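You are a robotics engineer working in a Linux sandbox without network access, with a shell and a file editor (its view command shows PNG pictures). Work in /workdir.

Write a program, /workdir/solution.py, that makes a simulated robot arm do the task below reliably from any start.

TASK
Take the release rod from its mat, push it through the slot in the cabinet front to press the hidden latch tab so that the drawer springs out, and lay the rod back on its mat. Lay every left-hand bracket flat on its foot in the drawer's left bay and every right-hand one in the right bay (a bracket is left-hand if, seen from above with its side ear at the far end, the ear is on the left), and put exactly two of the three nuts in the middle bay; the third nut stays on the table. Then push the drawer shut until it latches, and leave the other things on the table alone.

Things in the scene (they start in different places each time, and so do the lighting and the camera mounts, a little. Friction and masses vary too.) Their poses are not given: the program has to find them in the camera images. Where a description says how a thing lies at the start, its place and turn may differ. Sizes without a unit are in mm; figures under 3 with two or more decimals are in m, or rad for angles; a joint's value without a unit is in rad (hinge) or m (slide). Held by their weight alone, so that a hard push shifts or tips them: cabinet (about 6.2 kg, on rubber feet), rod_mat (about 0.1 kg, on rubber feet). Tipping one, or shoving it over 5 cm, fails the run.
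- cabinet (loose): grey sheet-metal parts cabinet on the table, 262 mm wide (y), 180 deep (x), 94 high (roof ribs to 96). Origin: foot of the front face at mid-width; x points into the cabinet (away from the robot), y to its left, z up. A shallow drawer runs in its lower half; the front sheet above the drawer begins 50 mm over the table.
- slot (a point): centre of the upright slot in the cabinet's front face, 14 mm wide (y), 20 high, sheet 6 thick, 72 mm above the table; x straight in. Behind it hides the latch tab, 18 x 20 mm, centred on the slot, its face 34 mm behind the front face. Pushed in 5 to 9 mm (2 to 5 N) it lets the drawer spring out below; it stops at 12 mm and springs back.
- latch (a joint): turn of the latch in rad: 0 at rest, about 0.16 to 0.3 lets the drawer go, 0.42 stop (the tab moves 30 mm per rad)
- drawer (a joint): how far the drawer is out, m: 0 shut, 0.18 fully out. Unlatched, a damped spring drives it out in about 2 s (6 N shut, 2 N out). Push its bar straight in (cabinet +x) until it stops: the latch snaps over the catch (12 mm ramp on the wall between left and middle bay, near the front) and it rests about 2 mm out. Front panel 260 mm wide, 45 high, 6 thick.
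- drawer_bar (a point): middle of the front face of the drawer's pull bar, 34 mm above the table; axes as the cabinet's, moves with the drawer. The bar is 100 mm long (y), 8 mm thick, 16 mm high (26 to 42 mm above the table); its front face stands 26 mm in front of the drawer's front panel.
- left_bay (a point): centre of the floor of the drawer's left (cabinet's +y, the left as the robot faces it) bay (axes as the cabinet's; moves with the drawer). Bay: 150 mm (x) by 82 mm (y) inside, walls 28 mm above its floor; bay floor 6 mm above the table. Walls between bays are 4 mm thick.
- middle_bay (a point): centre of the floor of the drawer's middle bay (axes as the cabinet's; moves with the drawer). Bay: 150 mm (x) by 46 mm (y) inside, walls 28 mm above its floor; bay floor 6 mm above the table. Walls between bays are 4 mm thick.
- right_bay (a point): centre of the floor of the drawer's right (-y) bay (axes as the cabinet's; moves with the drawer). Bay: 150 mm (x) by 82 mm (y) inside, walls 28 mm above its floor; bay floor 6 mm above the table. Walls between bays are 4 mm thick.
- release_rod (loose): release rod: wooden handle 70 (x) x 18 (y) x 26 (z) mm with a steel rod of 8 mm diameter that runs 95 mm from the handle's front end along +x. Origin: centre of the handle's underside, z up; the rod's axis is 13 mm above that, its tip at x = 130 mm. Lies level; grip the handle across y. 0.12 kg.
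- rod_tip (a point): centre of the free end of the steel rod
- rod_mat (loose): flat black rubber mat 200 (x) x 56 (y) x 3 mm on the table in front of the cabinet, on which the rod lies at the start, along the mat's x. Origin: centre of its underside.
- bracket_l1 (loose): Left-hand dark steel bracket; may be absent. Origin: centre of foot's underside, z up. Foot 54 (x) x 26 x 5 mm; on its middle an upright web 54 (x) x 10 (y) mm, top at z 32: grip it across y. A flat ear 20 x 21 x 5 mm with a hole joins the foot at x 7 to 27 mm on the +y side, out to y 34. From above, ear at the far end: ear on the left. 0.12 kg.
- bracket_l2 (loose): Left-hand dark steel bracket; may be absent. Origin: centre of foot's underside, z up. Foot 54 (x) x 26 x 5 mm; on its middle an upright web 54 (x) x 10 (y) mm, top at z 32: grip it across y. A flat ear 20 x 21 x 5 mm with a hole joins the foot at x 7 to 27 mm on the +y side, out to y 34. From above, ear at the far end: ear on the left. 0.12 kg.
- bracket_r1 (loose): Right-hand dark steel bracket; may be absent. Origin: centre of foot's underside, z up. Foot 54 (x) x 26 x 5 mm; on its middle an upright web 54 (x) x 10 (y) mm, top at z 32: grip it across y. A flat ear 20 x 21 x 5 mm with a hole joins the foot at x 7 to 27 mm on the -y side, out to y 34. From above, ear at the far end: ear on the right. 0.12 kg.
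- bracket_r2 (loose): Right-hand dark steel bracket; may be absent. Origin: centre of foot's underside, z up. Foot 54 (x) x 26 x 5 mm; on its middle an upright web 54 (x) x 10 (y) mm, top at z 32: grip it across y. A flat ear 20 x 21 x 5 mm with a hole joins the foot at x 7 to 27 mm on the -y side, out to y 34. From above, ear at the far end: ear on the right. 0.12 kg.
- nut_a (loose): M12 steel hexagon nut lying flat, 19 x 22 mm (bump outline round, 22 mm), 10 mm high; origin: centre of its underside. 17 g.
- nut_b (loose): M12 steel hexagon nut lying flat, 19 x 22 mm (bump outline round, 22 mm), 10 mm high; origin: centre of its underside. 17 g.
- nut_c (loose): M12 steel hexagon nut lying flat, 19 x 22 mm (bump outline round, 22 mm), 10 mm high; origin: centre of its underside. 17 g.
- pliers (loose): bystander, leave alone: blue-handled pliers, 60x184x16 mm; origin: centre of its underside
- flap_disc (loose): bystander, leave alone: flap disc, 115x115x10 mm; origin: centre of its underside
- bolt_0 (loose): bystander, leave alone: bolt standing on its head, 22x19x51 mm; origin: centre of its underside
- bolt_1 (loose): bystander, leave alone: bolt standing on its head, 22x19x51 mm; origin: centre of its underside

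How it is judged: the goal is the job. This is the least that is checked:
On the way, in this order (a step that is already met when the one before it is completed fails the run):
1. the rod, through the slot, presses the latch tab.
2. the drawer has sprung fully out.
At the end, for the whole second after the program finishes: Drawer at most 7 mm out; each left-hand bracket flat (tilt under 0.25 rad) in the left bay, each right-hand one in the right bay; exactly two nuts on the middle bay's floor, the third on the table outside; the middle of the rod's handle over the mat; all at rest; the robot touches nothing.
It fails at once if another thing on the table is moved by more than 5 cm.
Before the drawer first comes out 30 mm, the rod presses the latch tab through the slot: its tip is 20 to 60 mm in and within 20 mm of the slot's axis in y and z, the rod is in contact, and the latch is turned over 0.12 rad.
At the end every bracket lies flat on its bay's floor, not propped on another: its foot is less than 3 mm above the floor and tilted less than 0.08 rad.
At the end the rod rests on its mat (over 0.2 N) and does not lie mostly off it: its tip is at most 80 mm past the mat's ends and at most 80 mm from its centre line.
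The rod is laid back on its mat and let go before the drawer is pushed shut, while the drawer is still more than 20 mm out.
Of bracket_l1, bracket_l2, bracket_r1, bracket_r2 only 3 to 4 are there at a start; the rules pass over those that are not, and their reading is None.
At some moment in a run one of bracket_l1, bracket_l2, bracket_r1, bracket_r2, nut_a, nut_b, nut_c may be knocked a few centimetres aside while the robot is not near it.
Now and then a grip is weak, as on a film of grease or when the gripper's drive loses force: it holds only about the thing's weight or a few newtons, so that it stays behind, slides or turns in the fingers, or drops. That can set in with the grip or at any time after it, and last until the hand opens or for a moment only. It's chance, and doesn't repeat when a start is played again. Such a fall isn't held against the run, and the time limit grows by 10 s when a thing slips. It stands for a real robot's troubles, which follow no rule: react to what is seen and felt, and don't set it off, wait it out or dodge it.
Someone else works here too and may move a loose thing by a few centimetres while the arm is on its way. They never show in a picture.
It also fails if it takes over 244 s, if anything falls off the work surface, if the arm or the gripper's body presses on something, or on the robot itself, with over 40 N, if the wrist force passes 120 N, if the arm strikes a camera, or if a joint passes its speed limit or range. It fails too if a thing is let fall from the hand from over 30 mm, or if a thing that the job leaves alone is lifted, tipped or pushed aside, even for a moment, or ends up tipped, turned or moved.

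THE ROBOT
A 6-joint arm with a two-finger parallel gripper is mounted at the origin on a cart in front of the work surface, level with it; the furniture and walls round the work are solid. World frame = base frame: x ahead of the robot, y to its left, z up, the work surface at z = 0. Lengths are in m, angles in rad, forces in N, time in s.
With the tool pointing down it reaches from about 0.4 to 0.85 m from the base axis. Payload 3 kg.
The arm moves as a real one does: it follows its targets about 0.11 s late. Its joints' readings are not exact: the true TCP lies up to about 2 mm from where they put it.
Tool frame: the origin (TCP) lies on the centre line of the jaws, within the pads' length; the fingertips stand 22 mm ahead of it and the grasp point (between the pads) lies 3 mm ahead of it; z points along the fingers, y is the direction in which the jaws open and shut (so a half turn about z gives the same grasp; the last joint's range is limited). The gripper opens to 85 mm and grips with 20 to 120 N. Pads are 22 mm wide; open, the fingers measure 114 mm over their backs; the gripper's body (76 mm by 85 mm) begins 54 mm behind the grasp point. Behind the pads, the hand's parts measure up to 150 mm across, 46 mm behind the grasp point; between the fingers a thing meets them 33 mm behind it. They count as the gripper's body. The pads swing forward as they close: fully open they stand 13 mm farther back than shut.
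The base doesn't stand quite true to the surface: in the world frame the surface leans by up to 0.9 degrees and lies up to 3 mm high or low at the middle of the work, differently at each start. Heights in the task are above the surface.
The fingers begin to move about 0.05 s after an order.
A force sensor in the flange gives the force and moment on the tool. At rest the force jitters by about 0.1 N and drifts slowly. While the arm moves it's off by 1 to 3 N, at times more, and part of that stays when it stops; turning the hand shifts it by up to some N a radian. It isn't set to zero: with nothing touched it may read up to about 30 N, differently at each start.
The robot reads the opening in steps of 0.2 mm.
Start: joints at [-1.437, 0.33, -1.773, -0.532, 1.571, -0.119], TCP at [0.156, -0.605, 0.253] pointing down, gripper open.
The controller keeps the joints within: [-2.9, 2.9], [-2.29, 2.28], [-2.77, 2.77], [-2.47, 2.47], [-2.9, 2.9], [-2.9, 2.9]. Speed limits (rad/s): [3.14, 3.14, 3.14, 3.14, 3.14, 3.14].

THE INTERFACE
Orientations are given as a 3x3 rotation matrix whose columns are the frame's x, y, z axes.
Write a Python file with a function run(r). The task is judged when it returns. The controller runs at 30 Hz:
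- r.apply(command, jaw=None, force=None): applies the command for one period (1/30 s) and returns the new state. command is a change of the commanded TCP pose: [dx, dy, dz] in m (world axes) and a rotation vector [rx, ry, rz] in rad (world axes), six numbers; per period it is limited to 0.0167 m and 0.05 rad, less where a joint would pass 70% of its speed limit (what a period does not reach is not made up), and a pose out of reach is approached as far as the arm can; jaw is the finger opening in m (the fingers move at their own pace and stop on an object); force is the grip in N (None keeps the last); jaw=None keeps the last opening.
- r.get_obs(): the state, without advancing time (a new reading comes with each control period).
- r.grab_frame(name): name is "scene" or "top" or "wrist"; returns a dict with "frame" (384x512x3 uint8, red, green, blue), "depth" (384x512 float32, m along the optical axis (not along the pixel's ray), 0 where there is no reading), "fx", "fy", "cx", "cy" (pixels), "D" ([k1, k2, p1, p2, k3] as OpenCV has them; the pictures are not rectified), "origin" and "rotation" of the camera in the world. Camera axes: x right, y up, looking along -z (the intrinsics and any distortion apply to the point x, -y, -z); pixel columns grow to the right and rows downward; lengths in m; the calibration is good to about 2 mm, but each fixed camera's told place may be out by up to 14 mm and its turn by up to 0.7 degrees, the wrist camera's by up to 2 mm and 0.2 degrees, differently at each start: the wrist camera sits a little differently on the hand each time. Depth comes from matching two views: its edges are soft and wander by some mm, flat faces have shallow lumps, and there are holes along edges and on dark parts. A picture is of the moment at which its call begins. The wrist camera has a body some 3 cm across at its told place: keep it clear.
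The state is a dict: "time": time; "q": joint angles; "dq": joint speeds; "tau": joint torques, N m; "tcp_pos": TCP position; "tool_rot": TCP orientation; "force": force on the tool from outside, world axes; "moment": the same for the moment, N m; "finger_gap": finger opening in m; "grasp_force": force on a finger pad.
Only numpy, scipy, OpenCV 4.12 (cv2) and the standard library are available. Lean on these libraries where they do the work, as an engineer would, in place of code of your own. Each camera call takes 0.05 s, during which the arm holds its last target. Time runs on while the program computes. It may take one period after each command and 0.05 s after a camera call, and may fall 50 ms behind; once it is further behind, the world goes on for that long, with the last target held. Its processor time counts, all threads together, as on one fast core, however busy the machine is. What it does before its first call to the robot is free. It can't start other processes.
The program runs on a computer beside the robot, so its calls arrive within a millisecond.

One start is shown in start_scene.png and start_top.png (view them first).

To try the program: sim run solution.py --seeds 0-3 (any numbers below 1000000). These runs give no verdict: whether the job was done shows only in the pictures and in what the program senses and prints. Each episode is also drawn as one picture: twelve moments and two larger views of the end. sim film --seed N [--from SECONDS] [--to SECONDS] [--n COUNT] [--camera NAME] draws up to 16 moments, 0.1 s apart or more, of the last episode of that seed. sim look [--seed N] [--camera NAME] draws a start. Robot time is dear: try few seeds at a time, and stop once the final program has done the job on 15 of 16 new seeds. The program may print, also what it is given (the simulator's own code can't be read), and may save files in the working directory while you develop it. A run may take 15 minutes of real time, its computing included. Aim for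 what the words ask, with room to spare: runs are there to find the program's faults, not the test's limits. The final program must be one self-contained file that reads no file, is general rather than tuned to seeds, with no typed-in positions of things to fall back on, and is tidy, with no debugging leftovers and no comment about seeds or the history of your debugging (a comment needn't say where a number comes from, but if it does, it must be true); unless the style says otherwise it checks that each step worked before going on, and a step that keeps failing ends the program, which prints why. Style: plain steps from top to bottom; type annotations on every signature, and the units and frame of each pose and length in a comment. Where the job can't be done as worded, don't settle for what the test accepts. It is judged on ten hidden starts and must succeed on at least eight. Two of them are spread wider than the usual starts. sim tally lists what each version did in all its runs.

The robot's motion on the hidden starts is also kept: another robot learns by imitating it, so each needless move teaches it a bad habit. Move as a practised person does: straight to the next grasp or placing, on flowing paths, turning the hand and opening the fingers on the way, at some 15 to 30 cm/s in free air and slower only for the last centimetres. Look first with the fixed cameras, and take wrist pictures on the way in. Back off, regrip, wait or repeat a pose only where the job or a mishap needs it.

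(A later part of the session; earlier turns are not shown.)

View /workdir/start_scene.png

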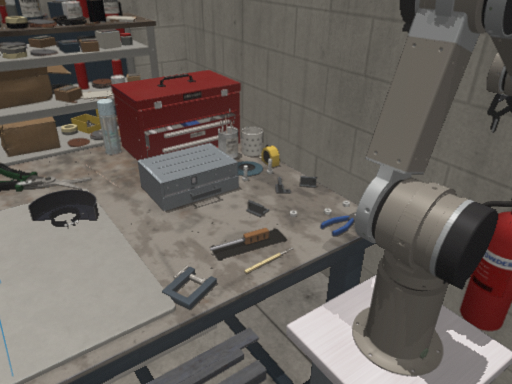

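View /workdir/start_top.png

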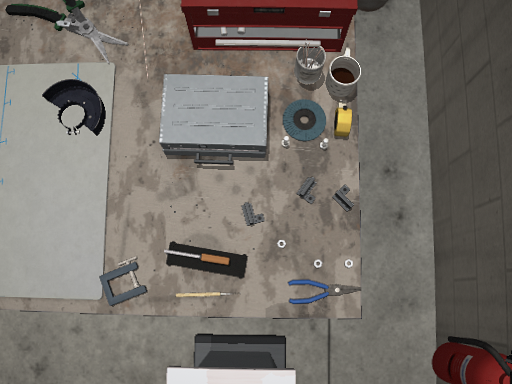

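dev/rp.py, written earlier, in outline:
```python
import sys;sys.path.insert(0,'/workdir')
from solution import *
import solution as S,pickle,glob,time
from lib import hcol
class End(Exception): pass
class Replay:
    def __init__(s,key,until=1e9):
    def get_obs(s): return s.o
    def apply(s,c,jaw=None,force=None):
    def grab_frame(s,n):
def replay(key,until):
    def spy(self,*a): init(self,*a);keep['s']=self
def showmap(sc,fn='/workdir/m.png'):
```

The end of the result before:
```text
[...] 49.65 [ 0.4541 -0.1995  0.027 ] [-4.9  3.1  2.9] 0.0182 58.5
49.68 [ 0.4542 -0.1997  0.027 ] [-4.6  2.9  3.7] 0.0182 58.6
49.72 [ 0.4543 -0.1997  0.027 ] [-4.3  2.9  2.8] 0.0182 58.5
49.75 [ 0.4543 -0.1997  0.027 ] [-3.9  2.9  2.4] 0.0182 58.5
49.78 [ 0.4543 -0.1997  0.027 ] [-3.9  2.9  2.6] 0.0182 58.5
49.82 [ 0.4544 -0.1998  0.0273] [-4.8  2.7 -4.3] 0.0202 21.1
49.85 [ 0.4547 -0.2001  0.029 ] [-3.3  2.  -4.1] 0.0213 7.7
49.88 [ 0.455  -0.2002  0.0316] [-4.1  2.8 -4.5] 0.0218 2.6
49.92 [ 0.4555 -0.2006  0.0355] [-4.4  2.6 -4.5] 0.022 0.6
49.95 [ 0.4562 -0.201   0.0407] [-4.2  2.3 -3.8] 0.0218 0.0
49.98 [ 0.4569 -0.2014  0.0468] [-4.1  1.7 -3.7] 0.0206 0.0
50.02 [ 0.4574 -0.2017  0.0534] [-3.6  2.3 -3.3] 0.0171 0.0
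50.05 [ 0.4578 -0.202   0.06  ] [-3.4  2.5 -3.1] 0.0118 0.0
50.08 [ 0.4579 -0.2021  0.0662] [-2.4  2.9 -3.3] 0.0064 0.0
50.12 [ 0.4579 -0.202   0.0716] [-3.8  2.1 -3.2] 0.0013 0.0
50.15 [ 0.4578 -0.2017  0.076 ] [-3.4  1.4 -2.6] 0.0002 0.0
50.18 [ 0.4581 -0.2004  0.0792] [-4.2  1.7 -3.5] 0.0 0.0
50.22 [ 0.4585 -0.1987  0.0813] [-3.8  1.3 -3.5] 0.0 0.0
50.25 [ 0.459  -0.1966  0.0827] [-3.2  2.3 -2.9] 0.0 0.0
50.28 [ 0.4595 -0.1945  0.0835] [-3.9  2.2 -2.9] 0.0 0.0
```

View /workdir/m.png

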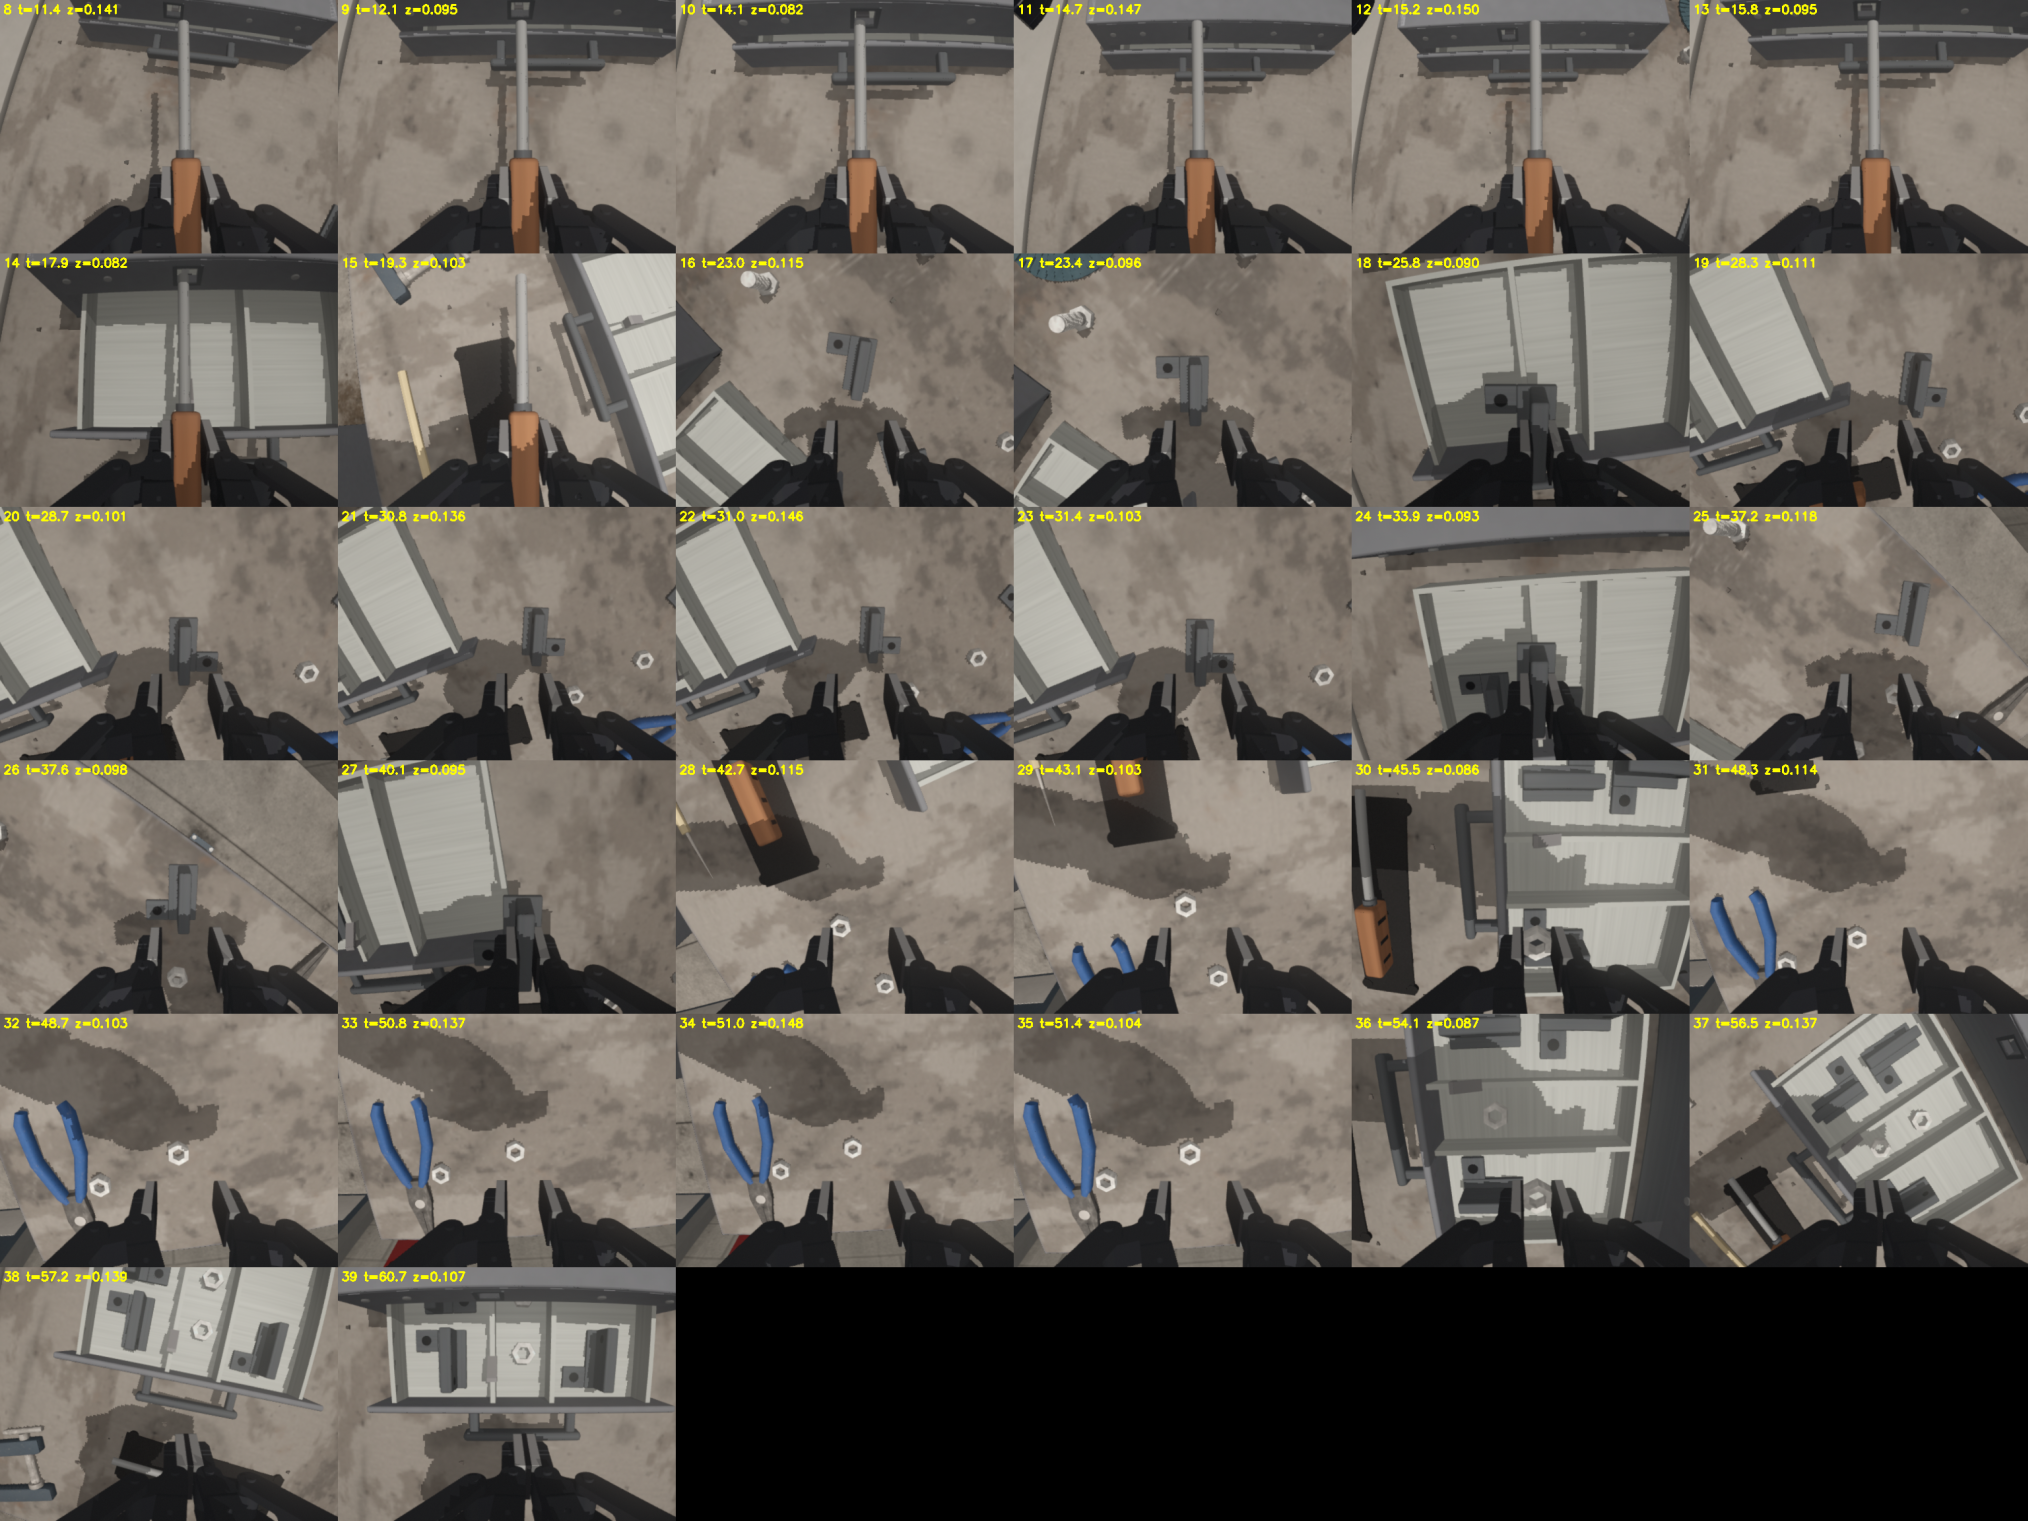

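```bash
cd /workdir/dev; cat > v6.py <<'E'
from rp import *
log,fr=pickle.load(open('/workdir/data/r_64015.pkl','rb'))
a=np.hstack([cv2.resize(fr[k][2]['frame'][0:80,235:325,::-1],None,fx=5,fy=5,interpolation=cv2.INTER_CUBIC) for k in (9,10,13,14)])
cmd=fr[0][1]['tcp_pos']+np.cumsum([c[:3] for c,j,o in log],0);X=np.array([o['tcp_pos'] for c,j,o in log]);t=np.array([o['time'] for c,j,o in log])
for i in range(len(t)):
    if 11.9<t[i]<14.2 and i%2==0 or 17.5<t[i]<17.65: print(round(t[i],2),((X[i]-cmd[i])*1000).round(1),((X[i]-cmd[i-3])*1000).round(1),log[i][2]['moment'].round(2))
sc,r=replay('64015',26)
pts=[]
for k in (18,24,30,36):
    v=View(fr[k][2],sc.arm.table,None);v.level((0.004,0.002));pts.append(into(sc.cabinet,v.where(v.crisp&(v.z<0.1))))
def plot(a,b,c,s=4000,size=(450,1800)):
    im=np.full((*size,3),255,np.uint8)
    for a,b,c in zip(a,b,c):
        u=(a*s).astype(int);w=size[0]-1-(b*s).astype(int);k=(u<size[1])&(w>=0)&(u>=0)&(w<size[0]);im[w[k],u[k]]=c
    for g in range(0,size[1],40): im[-10:,g]=0
    return im
cols=[(255,0,0),(0,160,0),(0,0,255),(0,0,0)]
q=[p[between(p[:,1],-0.1,-0.04)|between(p[:,1],0.02,0.03)] for p in pts];b=plot([p[:,0]+0.25 for p in q],[p[:,2]+0.005 for p in q],cols)
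q=[p[between(p[:,0],-0.07,-0.04)] for p in pts];c=plot([p[:,1]+0.15 for p in q],[p[:,2]+0.005 for p in q],cols)
cv2.imwrite('../m.png',np.vstack([a,b,c]))
E
python3 v6.py
```

View /workdir/m.png

```text
11.95 [-4.6 -5.7 13.8] [-0.7 -0.1  1.6] [-0.03  0.41 -0.01]
12.02 [-3.5 -4.1 10.2] [-1.  -0.4  2.1] [-0.02  0.41 -0.  ]
12.13 [-1.3 -1.1  3.1] [-0.2  0.4 -0.3] [-0.02  0.41 -0.01]
12.2 [-1.5 -0.6  1.7] [-0.3 -0.2  1.2] [-0.03  0.41 -0.  ]
12.27 [-1.9 -0.6  1. ] [ 0.1 -0.4  1.1] [-0.04  0.4  -0.01]
12.33 [-3.1 -0.6  0.9] [ 0.1 -0.4  0.9] [-0.04  0.41 -0.01]
12.4 [-5.2 -0.8  0.9] [ 0.6 -0.3  0.8] [-0.04  0.43 -0.01]
12.47 [-6.3 -0.8  0.8] [ 0.6 -0.3  0.7] [-0.04  0.41 -0.01]
12.53 [-6.7 -0.5  0.8] [0.3 0.1 0.7] [-0.04  0.4  -0.01]
12.6 [-6.8 -0.3  0.8] [0.2 0.3 0.7] [-0.15  0.4  -0.12]
12.67 [-6.8 -0.2  0.7] [0.2 0.3 0.6] [-0.2   0.4  -0.17]
12.73 [-6.8 -0.1  0.7] [0.1 0.5 0.6] [-0.3   0.42 -0.27]
12.8 [-6.7 -0.   0.7] [0.1 0.5 0.6] [-0.29  0.43 -0.26]
12.87 [-5.5  0.1  0.7] [-0.   0.6  0.6] [-0.37  0.39 -0.32]
12.93 [-3.7  0.3  0.6] [-0.4  0.6  0.6] [-0.42  0.41 -0.37]
13.0 [-3.   0.4  0.6] [-0.3  0.6  0.6] [-0.46  0.42 -0.4 ]
13.07 [-3.   0.4  0.6] [0.  0.7 0.6] [-0.49  0.44 -0.41]
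13.13 [-3.   0.5  0.6] [0.  0.7 0.5] [-0.5   0.44 -0.43]
13.2 [-3.1  0.6  0.5] [-0.1  0.8  0.4] [-0.72  1.28 -0.54]
13.27 [-3.2  0.6  0.3] [-0.3  0.9  0.3] [-0.81  1.39 -0.59]
13.33 [-2.7  0.7  0.4] [-0.3  0.9  0.3] [-0.81  1.01 -0.62]
13.4 [-1.6  0.8  0.4] [-0.5  0.9  0.4] [-0.84  1.05 -0.65]
13.47 [-0.7  0.9  0.4] [-0.5  0.9  0.4] [-0.85  0.91 -0.65]
13.53 [-0.3  0.9  0.5] [-0.3  0.9  0.5] [-0.84  0.8  -0.66]
13.6 [-0.1  0.9  0.5] [-0.2  0.9  0.5] [-0.84  0.71 -0.66]
13.67 [1.6 1.1 0.5] [-0.1  0.9  0.5] [-0.83  0.65 -0.67]
13.73 [6.6 1.5 0.4] [0.4 1.  0.5] [-0.83  0.64 -0.66]
13.8 [12.1  1.9 -1.1] [ 0.6  1.  -0.9] [-0.68  0.1  -0.61]
13.87 [15.   2.1 -2.9] [-0.1  0.8 -2.7] [-0.56  0.17 -0.51]
13.93 [16.   2.  -4.7] [ 0.   0.7 -4.4] [-0.39 -0.17 -0.41]
14.0 [16.4  2.  -4.8] [ 0.5  0.6 -4.5] [-0.3  -0.15 -0.33]
14.07 [15.   1.9 -4.9] [ 0.8  0.7 -4.6] [-0.27 -0.03 -0.29]
14.18 [ 7.8  1.4 -5.5] [-2.1  0.6 -4.6] [-0.05  0.4  -0.01]
17.53 [1.6 0.4 0.3] [-0.1  0.2  0.4] [-0.12  1.19  0.02]
17.57 [3.6 0.6 0.3] [-0.   0.2  0.4] [-0.12  1.19  0.03]
17.6 [6.6 0.8 0.2] [0.4 0.3 0.3] [-0.12  1.19  0.03]
17.63 [ 9.8  1.1 -0.4] [ 0.9  0.3 -0.2] [-0.03  0.61  0.04]
grip [ 0.0009 -0.0005 -0.0003  0.      0.0008  0.    ] 1.0
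moved a bracket out of the drawer's way
rod grip [ 0.0001  0.001  -0.0006  0.0066  0.0048 -0.0089]
slot 0.028000000000000136 [0.7066 0.1138 0.     0.0842 0.     0.    ]
rod grip [ 0.     -0.0001 -0.0002 -0.0006  0.     -0.006 ]
rod grip [ 0.0001 -0.     -0.0001  0.0002 -0.0075 -0.005 ]
the drawer hasn't moved; pressing again
rod grip [-0.0001 -0.0003  0.0002  0.0043  0.0078 -0.0034]
slot None [0.7073 0.1127 0.     0.0835 0.     0.    ]
rod grip [-0.      0.0002  0.0002 -0.0023  0.0019 -0.0043]
slot 0.029000000000000137 [0.7074 0.1127 0.     0.083  0.     0.    ]
rod grip [-0.      0.     -0.     -0.0005 -0.0005 -0.0078]
rod grip [ 0.0001 -0.0003 -0.0003  0.0045 -0.0081 -0.0042]
rod grip [-0.0001  0.0003  0.0006 -0.0025  0.0025 -0.0025]
grip [-0.0004  0.001  -0.0002  0.      0.0019  0.    ] 1.0
```

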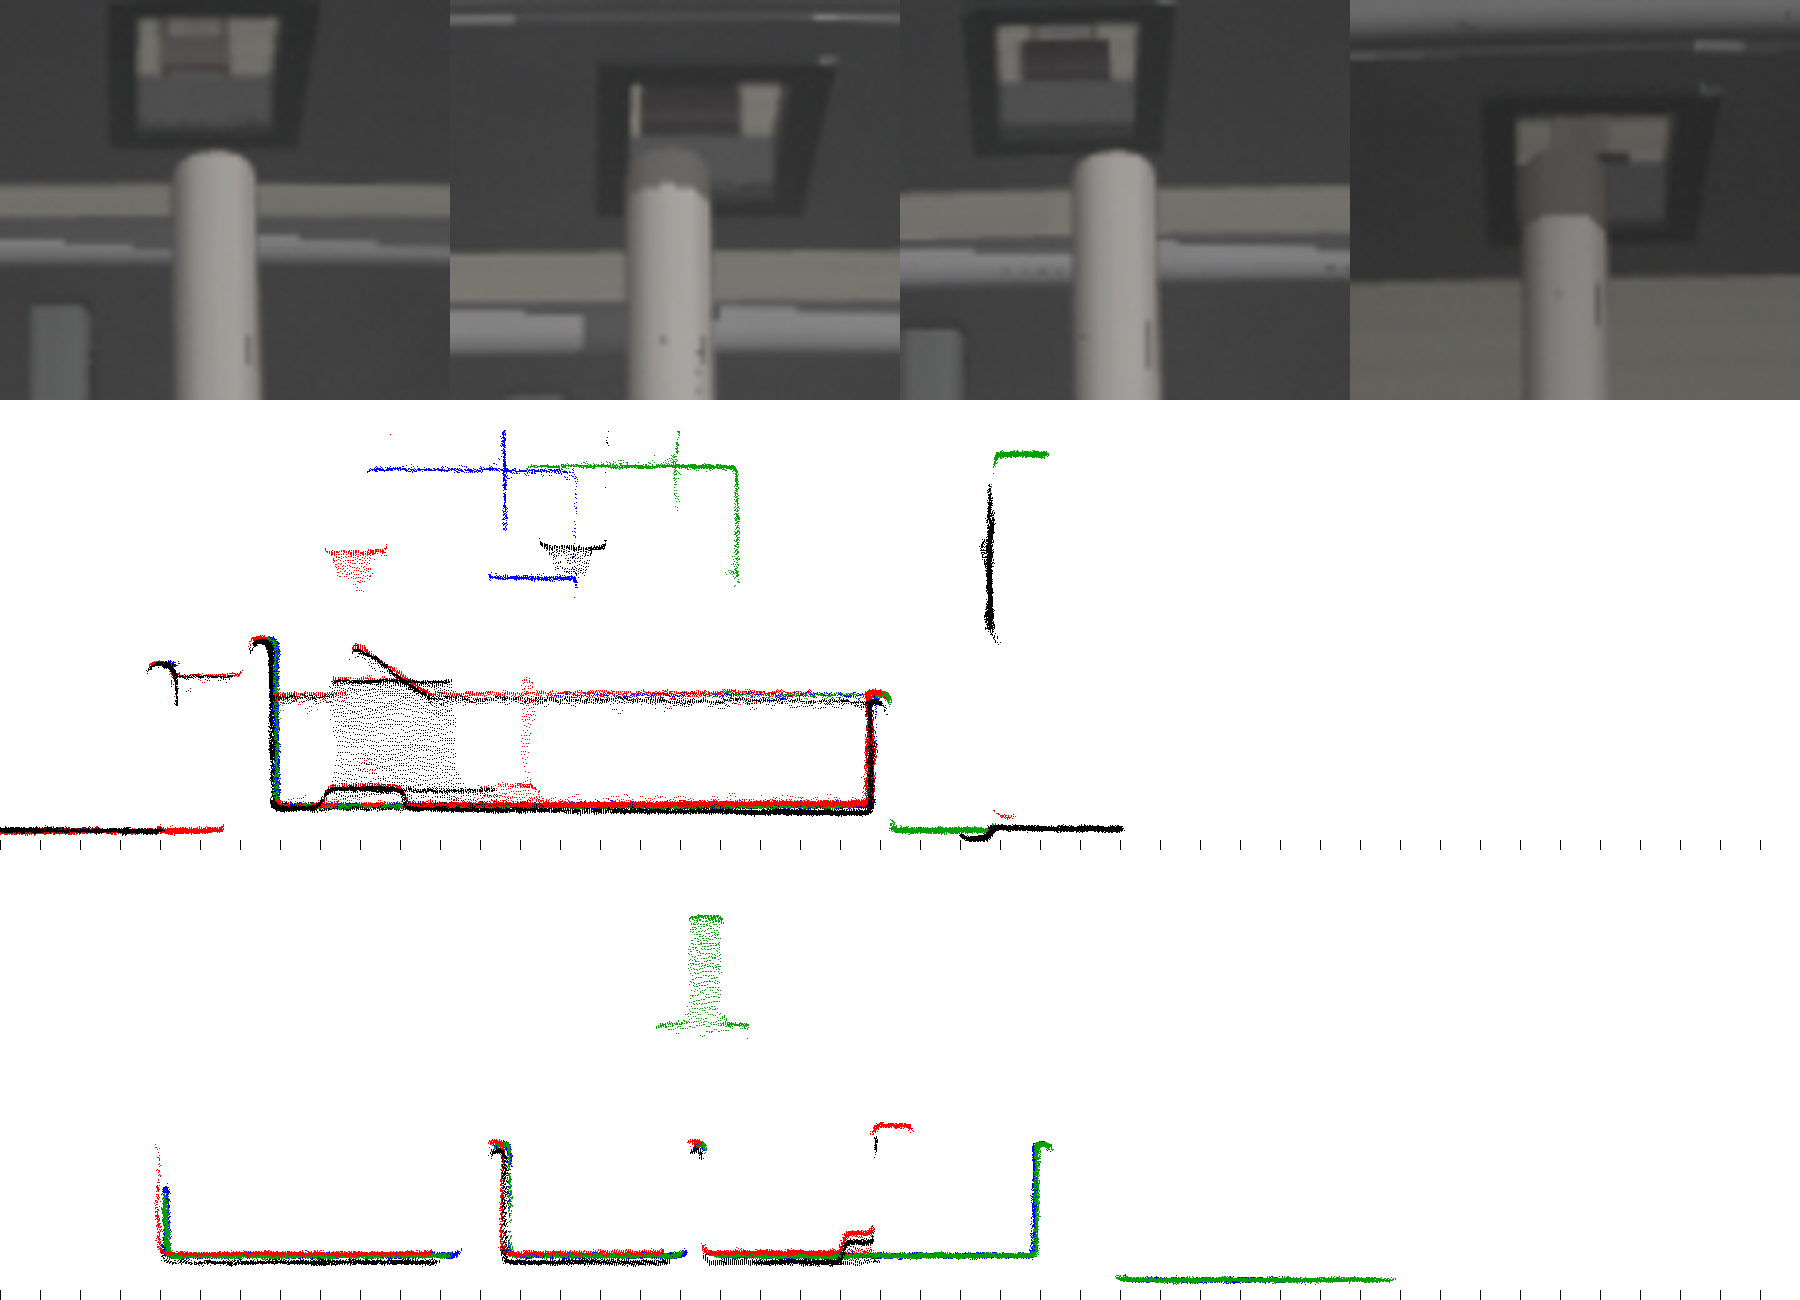

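```bash
cd /workdir/dev; cat > v7.py <<'E'
from rp import *
S.print=lambda *a:None
log,fr=pickle.load(open('/workdir/data/r_64015.pkl','rb'))
sc,r=replay('64015',12.5);arm=sc.arm
print('table',numbers(arm.table),'goal',numbers(arm.goal),'cab',numbers(sc.cabinet))
grip=np.linalg.inv(frame(0.015,0,0.015,pitch=LEAN))
for k in (8,9,10,12,13,14,15):
    arm.state=fr[k][1];v=View(fr[k][2],arm.table,arm.hand);v.drop_fingers(0.016);v.level((0.0025,0.0015))
    rod=fit_rod(v,v.hand@grip);sy=find_slot(v,sc.cabinet)
    p=into(rod,v.where(v.z>0.05));q=p[(np.abs(p[:,1])<0.003)&(np.abs(p[:,2])<0.006)&(p[:,0]<0.135)]
    print(k,'hand',numbers(v.hand),'grip',numbers(np.linalg.inv(v.hand)@rod),'tip in cab',into(sc.cabinet,out_of(rod,np.array([0.13,0,0]))),'slot',sy,'tipx',np.percentile(q[:,0],[99.5,100]))
for c,j,o in log:
    if 12.3<o['time']<13.6:
        arm.state=o;print(round(o['time'],2),into(sc.cabinet,out_of(arm.hand@np.linalg.inv(v.hand)@rod,np.array([0.13,0,0]))),numbers(arm.hand)[3:])
E
python3 v7.py
```

```text
table [ 0.      0.      0.0086 -0.      0.0168 -0.0015] goal [ 0.6175  0.1331  0.0899  0.071  -0.4492  0.0166] cab [0.7072 0.1166 0.     0.0844 0.     0.    ]
8 hand [ 0.5416  0.0997  0.1421  0.2042 -0.4919  0.0105] grip [-0.0184  0.001  -0.0108  0.0074  0.4495 -0.0058] tip in cab [-0.0488  0.0138  0.1294] slot 0.025500000000000134 tipx [0.129  0.1325]
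9 hand [ 0.5715  0.1294  0.0967  0.0758 -0.4588  0.0168] grip [-0.0185  0.0009 -0.0109  0.0057  0.45   -0.0125] tip in cab [-0.0158  0.0259  0.0799] slot 0.025500000000000134 tipx [0.1297 0.1342]
10 hand [ 0.5877  0.1345  0.0838  0.0724 -0.4441  0.0221] grip [-0.0185  0.0007 -0.0111  0.0071  0.444  -0.0169] tip in cab [0.0006 0.0294 0.066 ] slot 0.025500000000000134 tipx [0.1326 0.1349]
12 hand [ 0.5581  0.1053  0.1507  0.0581 -0.5029  0.0321] grip [-0.0185  0.0009 -0.0109  0.0075  0.4508 -0.0246] tip in cab [-0.0306  0.002   0.1392] slot 0.025500000000000134 tipx [0.1292 0.1339]
13 hand [ 0.5723  0.1257  0.0967  0.0592 -0.4599  0.0398] grip [-0.0184  0.0005 -0.0108  0.0155  0.4498 -0.0288] tip in cab [-0.0153  0.0224  0.0803] slot 0.025500000000000134 tipx [0.1306 0.1342]
14 hand [ 0.5907  0.1338  0.0836  0.0591 -0.4455  0.0441] grip [-0.0185  0.0007 -0.011   0.0103  0.444  -0.0353] tip in cab [0.0035 0.0288 0.0661] slot 0.025500000000000134 tipx [0.1316 0.134 ]
15 hand [ 0.4313  0.0511  0.1022  1.3184 -0.449   0.0469] grip [-0.0183  0.0008 -0.0105  0.0103  0.4458 -0.0378] tip in cab [-0.2462  0.071   0.0854] slot None tipx [0.1291 0.1307]
12.33 [-0.0108  0.0286  0.0729] [ 0.0728 -0.4531  0.0171]
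12.37 [-0.0099  0.0286  0.0728] [ 0.0727 -0.4531  0.0171]
12.4 [-0.0086  0.0287  0.0728] [ 0.0727 -0.453   0.0171]
12.43 [-0.007   0.0287  0.0728] [ 0.0727 -0.453   0.0171]
12.47 [-0.0051  0.0287  0.0727] [ 0.0727 -0.4529  0.0171]
12.5 [-0.003   0.0288  0.0727] [ 0.0727 -0.4528  0.0175]
12.53 [-0.0008  0.0292  0.0727] [ 0.0727 -0.4528  0.0186]
12.57 [0.0015 0.0294 0.0726] [ 0.0727 -0.4527  0.0192]
12.6 [0.0038 0.0294 0.0726] [ 0.0727 -0.4527  0.0193]
12.63 [0.0061 0.0294 0.0726] [ 0.0727 -0.4527  0.0192]
12.67 [0.0084 0.0295 0.0726] [ 0.0727 -0.4527  0.0192]
12.7 [0.0108 0.0295 0.0726] [ 0.0727 -0.4526  0.0192]
12.73 [0.0131 0.0296 0.0726] [ 0.0727 -0.4526  0.0196]
12.77 [0.0154 0.0298 0.0725] [ 0.0726 -0.4526  0.0201]
12.8 [0.0178 0.0297 0.0725] [ 0.0724 -0.4525  0.0204]
12.83 [0.0201 0.0297 0.0725] [ 0.0722 -0.4525  0.0208]
12.87 [0.0223 0.0298 0.0725] [ 0.0723 -0.4525  0.0208]
12.9 [0.0243 0.0298 0.0725] [ 0.0722 -0.4524  0.0208]
12.93 [0.026  0.0298 0.0725] [ 0.0723 -0.4524  0.0208]
12.97 [0.0274 0.0298 0.0725] [ 0.0722 -0.4524  0.0208]
13.0 [0.0286 0.0298 0.0725] [ 0.0723 -0.4525  0.0208]
13.03 [0.0296 0.0299 0.0725] [ 0.0723 -0.4525  0.0208]
13.07 [0.0306 0.0299 0.0725] [ 0.0722 -0.4525  0.0208]
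13.1 [0.0316 0.0299 0.0725] [ 0.0723 -0.4524  0.0208]
13.13 [0.0326 0.0299 0.0725] [ 0.0722 -0.4524  0.0208]
13.17 [0.0336 0.0299 0.0725] [ 0.0722 -0.4524  0.0208]
13.2 [0.0345 0.03   0.0723] [ 0.0722 -0.4521  0.0212]
13.23 [0.0354 0.0301 0.0722] [ 0.0722 -0.4517  0.0214]
13.27 [0.0363 0.0301 0.0721] [ 0.0722 -0.4516  0.0214]
13.3 [0.0373 0.0301 0.0721] [ 0.0722 -0.4516  0.0214]
13.33 [0.0383 0.0301 0.0722] [ 0.0722 -0.4517  0.0214]
13.37 [0.0392 0.0301 0.0722] [ 0.0722 -0.4519  0.0214]
13.4 [0.0399 0.0301 0.0723] [ 0.0722 -0.4519  0.0214]
13.43 [0.0405 0.0302 0.0723] [ 0.0722 -0.4519  0.0214]
13.47 [0.0409 0.0302 0.0723] [ 0.0722 -0.452   0.0214]
13.5 [0.0411 0.0302 0.0723] [ 0.0722 -0.4521  0.0214]
13.53 [0.0413 0.0302 0.0724] [ 0.0722 -0.4521  0.0214]
13.57 [0.0414 0.0302 0.0724] [ 0.0722 -0.4522  0.0214]
```

```bash
cd /workdir/dev; cat > trk.py <<'E'
from rp import *
import sys
log,fr=pickle.load(open(f'/workdir/data/r_{sys.argv[1]}.pkl','rb'))
cmd=fr[0][1]['tcp_pos']+np.cumsum([c[:3] for c,j,o in log],0);X=np.array([o['tcp_pos'] for c,j,o in log]);t=np.array([o['time'] for c,j,o in log])
d=np.stack([np.interp(t-0.1,t,cmd[:,k]) for k in range(3)],1);E=(X-d)*1000
V=np.r_[0,np.linalg.norm(np.diff(X,axis=0),axis=1)/np.diff(t)];F=np.array([o['force'] for c,j,o in log]);Q=np.array([o['q'] for c,j,o in log]);DQ=np.abs([o['dq'] for c,j,o in log]).max(1)
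print('qmin',Q.min(0),'qmax',Q.max(0),'dq',DQ.max())
t0,t1=(float(sys.argv[2]),float(sys.argv[3])) if len(sys.argv)>2 else (0,t[-1])
def panel(ys,lo,hi,name,grid):
    im=np.full((240,2000,3),255,np.uint8);u=((t-t0)/(t1-t0)*2000)
    for g in np.arange(np.ceil(lo/grid)*grid,hi,grid): y=int(239-(g-lo)/(hi-lo)*239);im[y]=220;cv2.putText(im,f'{g:.3g}',(0,y),0,0.4,(0,0,0))
    for s in range(int(t0),int(t1)+1): x=int((s-t0)/(t1-t0)*2000);cv2.line(im,(x,0),(x,239),(225,225,225));cv2.putText(im,str(s),(x,236),0,0.35,(0,0,0))
    for y,c in zip(ys,[(0,0,255),(0,150,0),(255,0,0)]): cv2.polylines(im,[np.c_[u,239-(y-lo)/(hi-lo)*239].astype(np.int32)],False,c)
    cv2.putText(im,name,(40,14),0,0.5,(0,0,0));im[-1]=0;return im
cv2.imwrite('../m.png',np.vstack([panel(E.T,-8,8,'tracking err mm',2),panel([V,DQ/10],0,0.4,'speed, dq/10',0.1),panel([X[:,2],np.array([o['finger_gap'] for c,j,o in log])],0,0.25,'z, gap',0.05),panel([*(F-F[0]).T],-25,25,'force',10),panel([np.array([o['grasp_force'] for c,j,o in log])],0,70,'grip',20)]))
E
python3 trk.py 64015 0 32
```

View /workdir/m.png

```text
qmin [-1.4372 -0.0335 -2.6108 -2.0896  1.5593 -2.0681] qmax [ 0.1723  0.9554 -1.7733 -0.5317  2.0213  0.5085] dq 1.6320658264063974
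```

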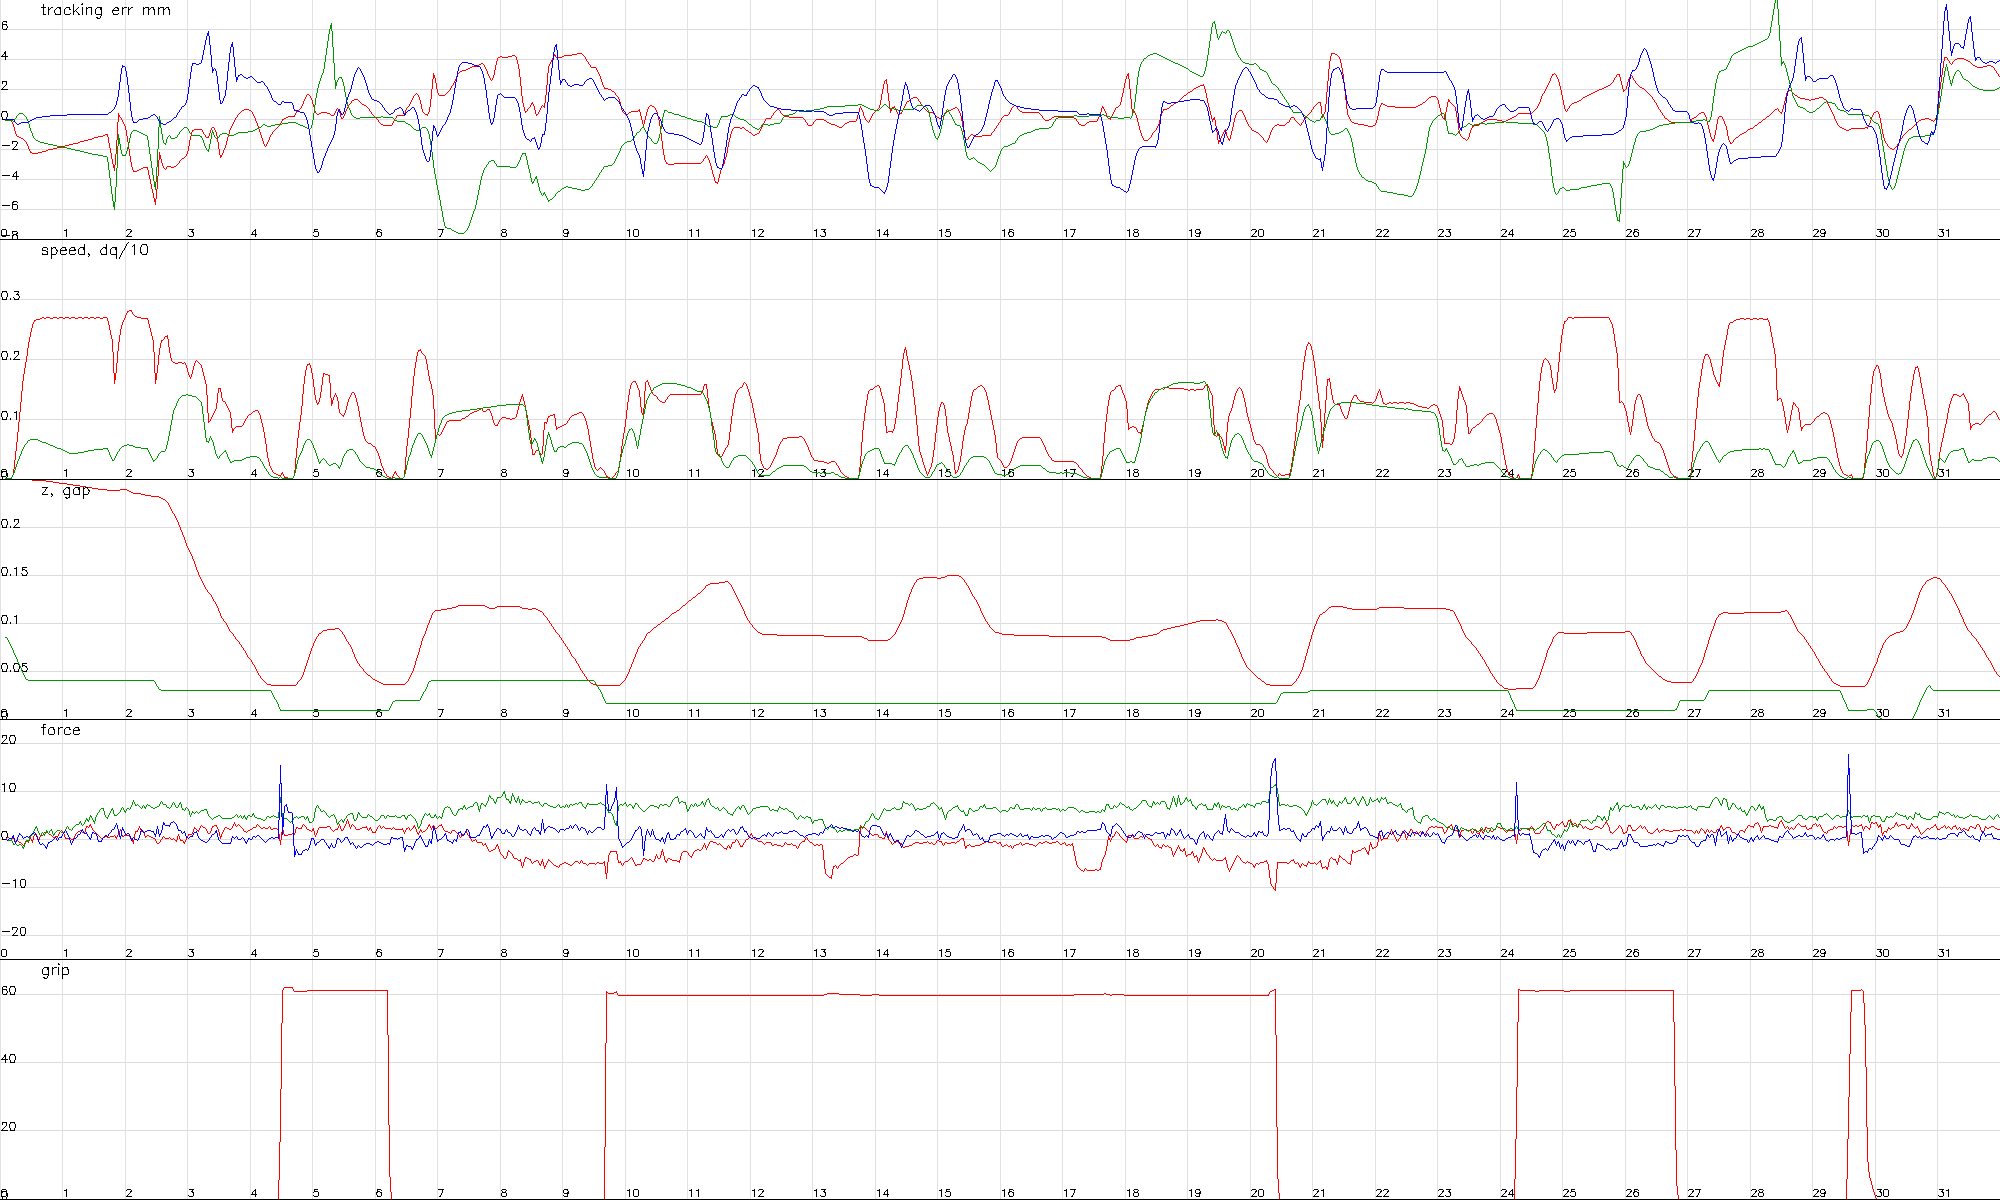

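```bash
cd /workdir/dev; cat > trk2.py <<'E'
from rp import *
log,fr=pickle.load(open(f'/workdir/data/r_64015.pkl','rb'))
def ik(p,R):
    z=R[:,2];w=p-0.2049*z
    q1=np.arctan2(w[1],w[0])-np.arcsin(0.0742/np.hypot(*w[:2]))
    er=np.array([np.cos(q1),np.sin(q1),0]);r=w@er
    t4=np.pi/2-np.arctan2(z@er,-z[2])
    a=r-0.232*np.sin(t4);b=w[2]-0.2755-0.232*np.cos(t4);D=np.hypot(a,b)
    q3=-np.arccos(np.clip((D*D-.3619**2-.3148**2)/(2*.3619*.3148),-1,1))
    q2=np.arctan2(a,b)-np.arctan2(.3148*np.sin(-q3),.3619+.3148*np.cos(q3))
    return [q1,q2,q3,t4-q2+q3,np.pi/2+np.arcsin(z@[-er[1],er[0],0])]
p=fr[0][1]['tcp_pos'].copy();R=fr[0][1]['tool_rot'];QC=[];QM=[]
for c,j,o in log:
    p=p+c[:3];R=Rotation.from_rotvec(c[3:]).as_matrix()@R;QC.append(ik(p,R));QM.append(ik(o['tcp_pos'],o['tool_rot']))
QC=np.array(QC);QM=np.array(QM);t=np.array([o['time'] for c,j,o in log]);t0,t1=6,24
def panel(ys,lo,hi,name,grid):
    im=np.full((240,2000,3),255,np.uint8);u=((t-t0)/(t1-t0)*2000)
    for g in np.arange(np.ceil(lo/grid)*grid,hi,grid): y=int(239-(g-lo)/(hi-lo)*239);im[y]=220;cv2.putText(im,f'{g:.3g}',(0,y),0,0.4,(0,0,0))
    for s in range(int(t0),int(t1)+1): x=int((s-t0)/(t1-t0)*2000);cv2.line(im,(x,0),(x,239),(225,225,225));cv2.putText(im,str(s),(x,236),0,0.35,(0,0,0))
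    for y,c in zip(ys,[(0,0,255),(0,150,0),(255,0,0)]): cv2.polylines(im,[np.c_[u,239-(y-lo)/(hi-lo)*239].astype(np.int32)],False,c)
    cv2.putText(im,name,(40,14),0,0.5,(0,0,0));im[-1]=0;return im
cv2.imwrite('../m.png',np.vstack([panel([(QM[:,k]-np.interp(t-0.1,t,QC[:,k]))*1000,np.gradient(QC[:,k],t)*10],-25,25,f'q{k+1} err mrad, vel*10',10) for k in range(5)]))
E
python3 trk2.py
```

View /workdir/m.png

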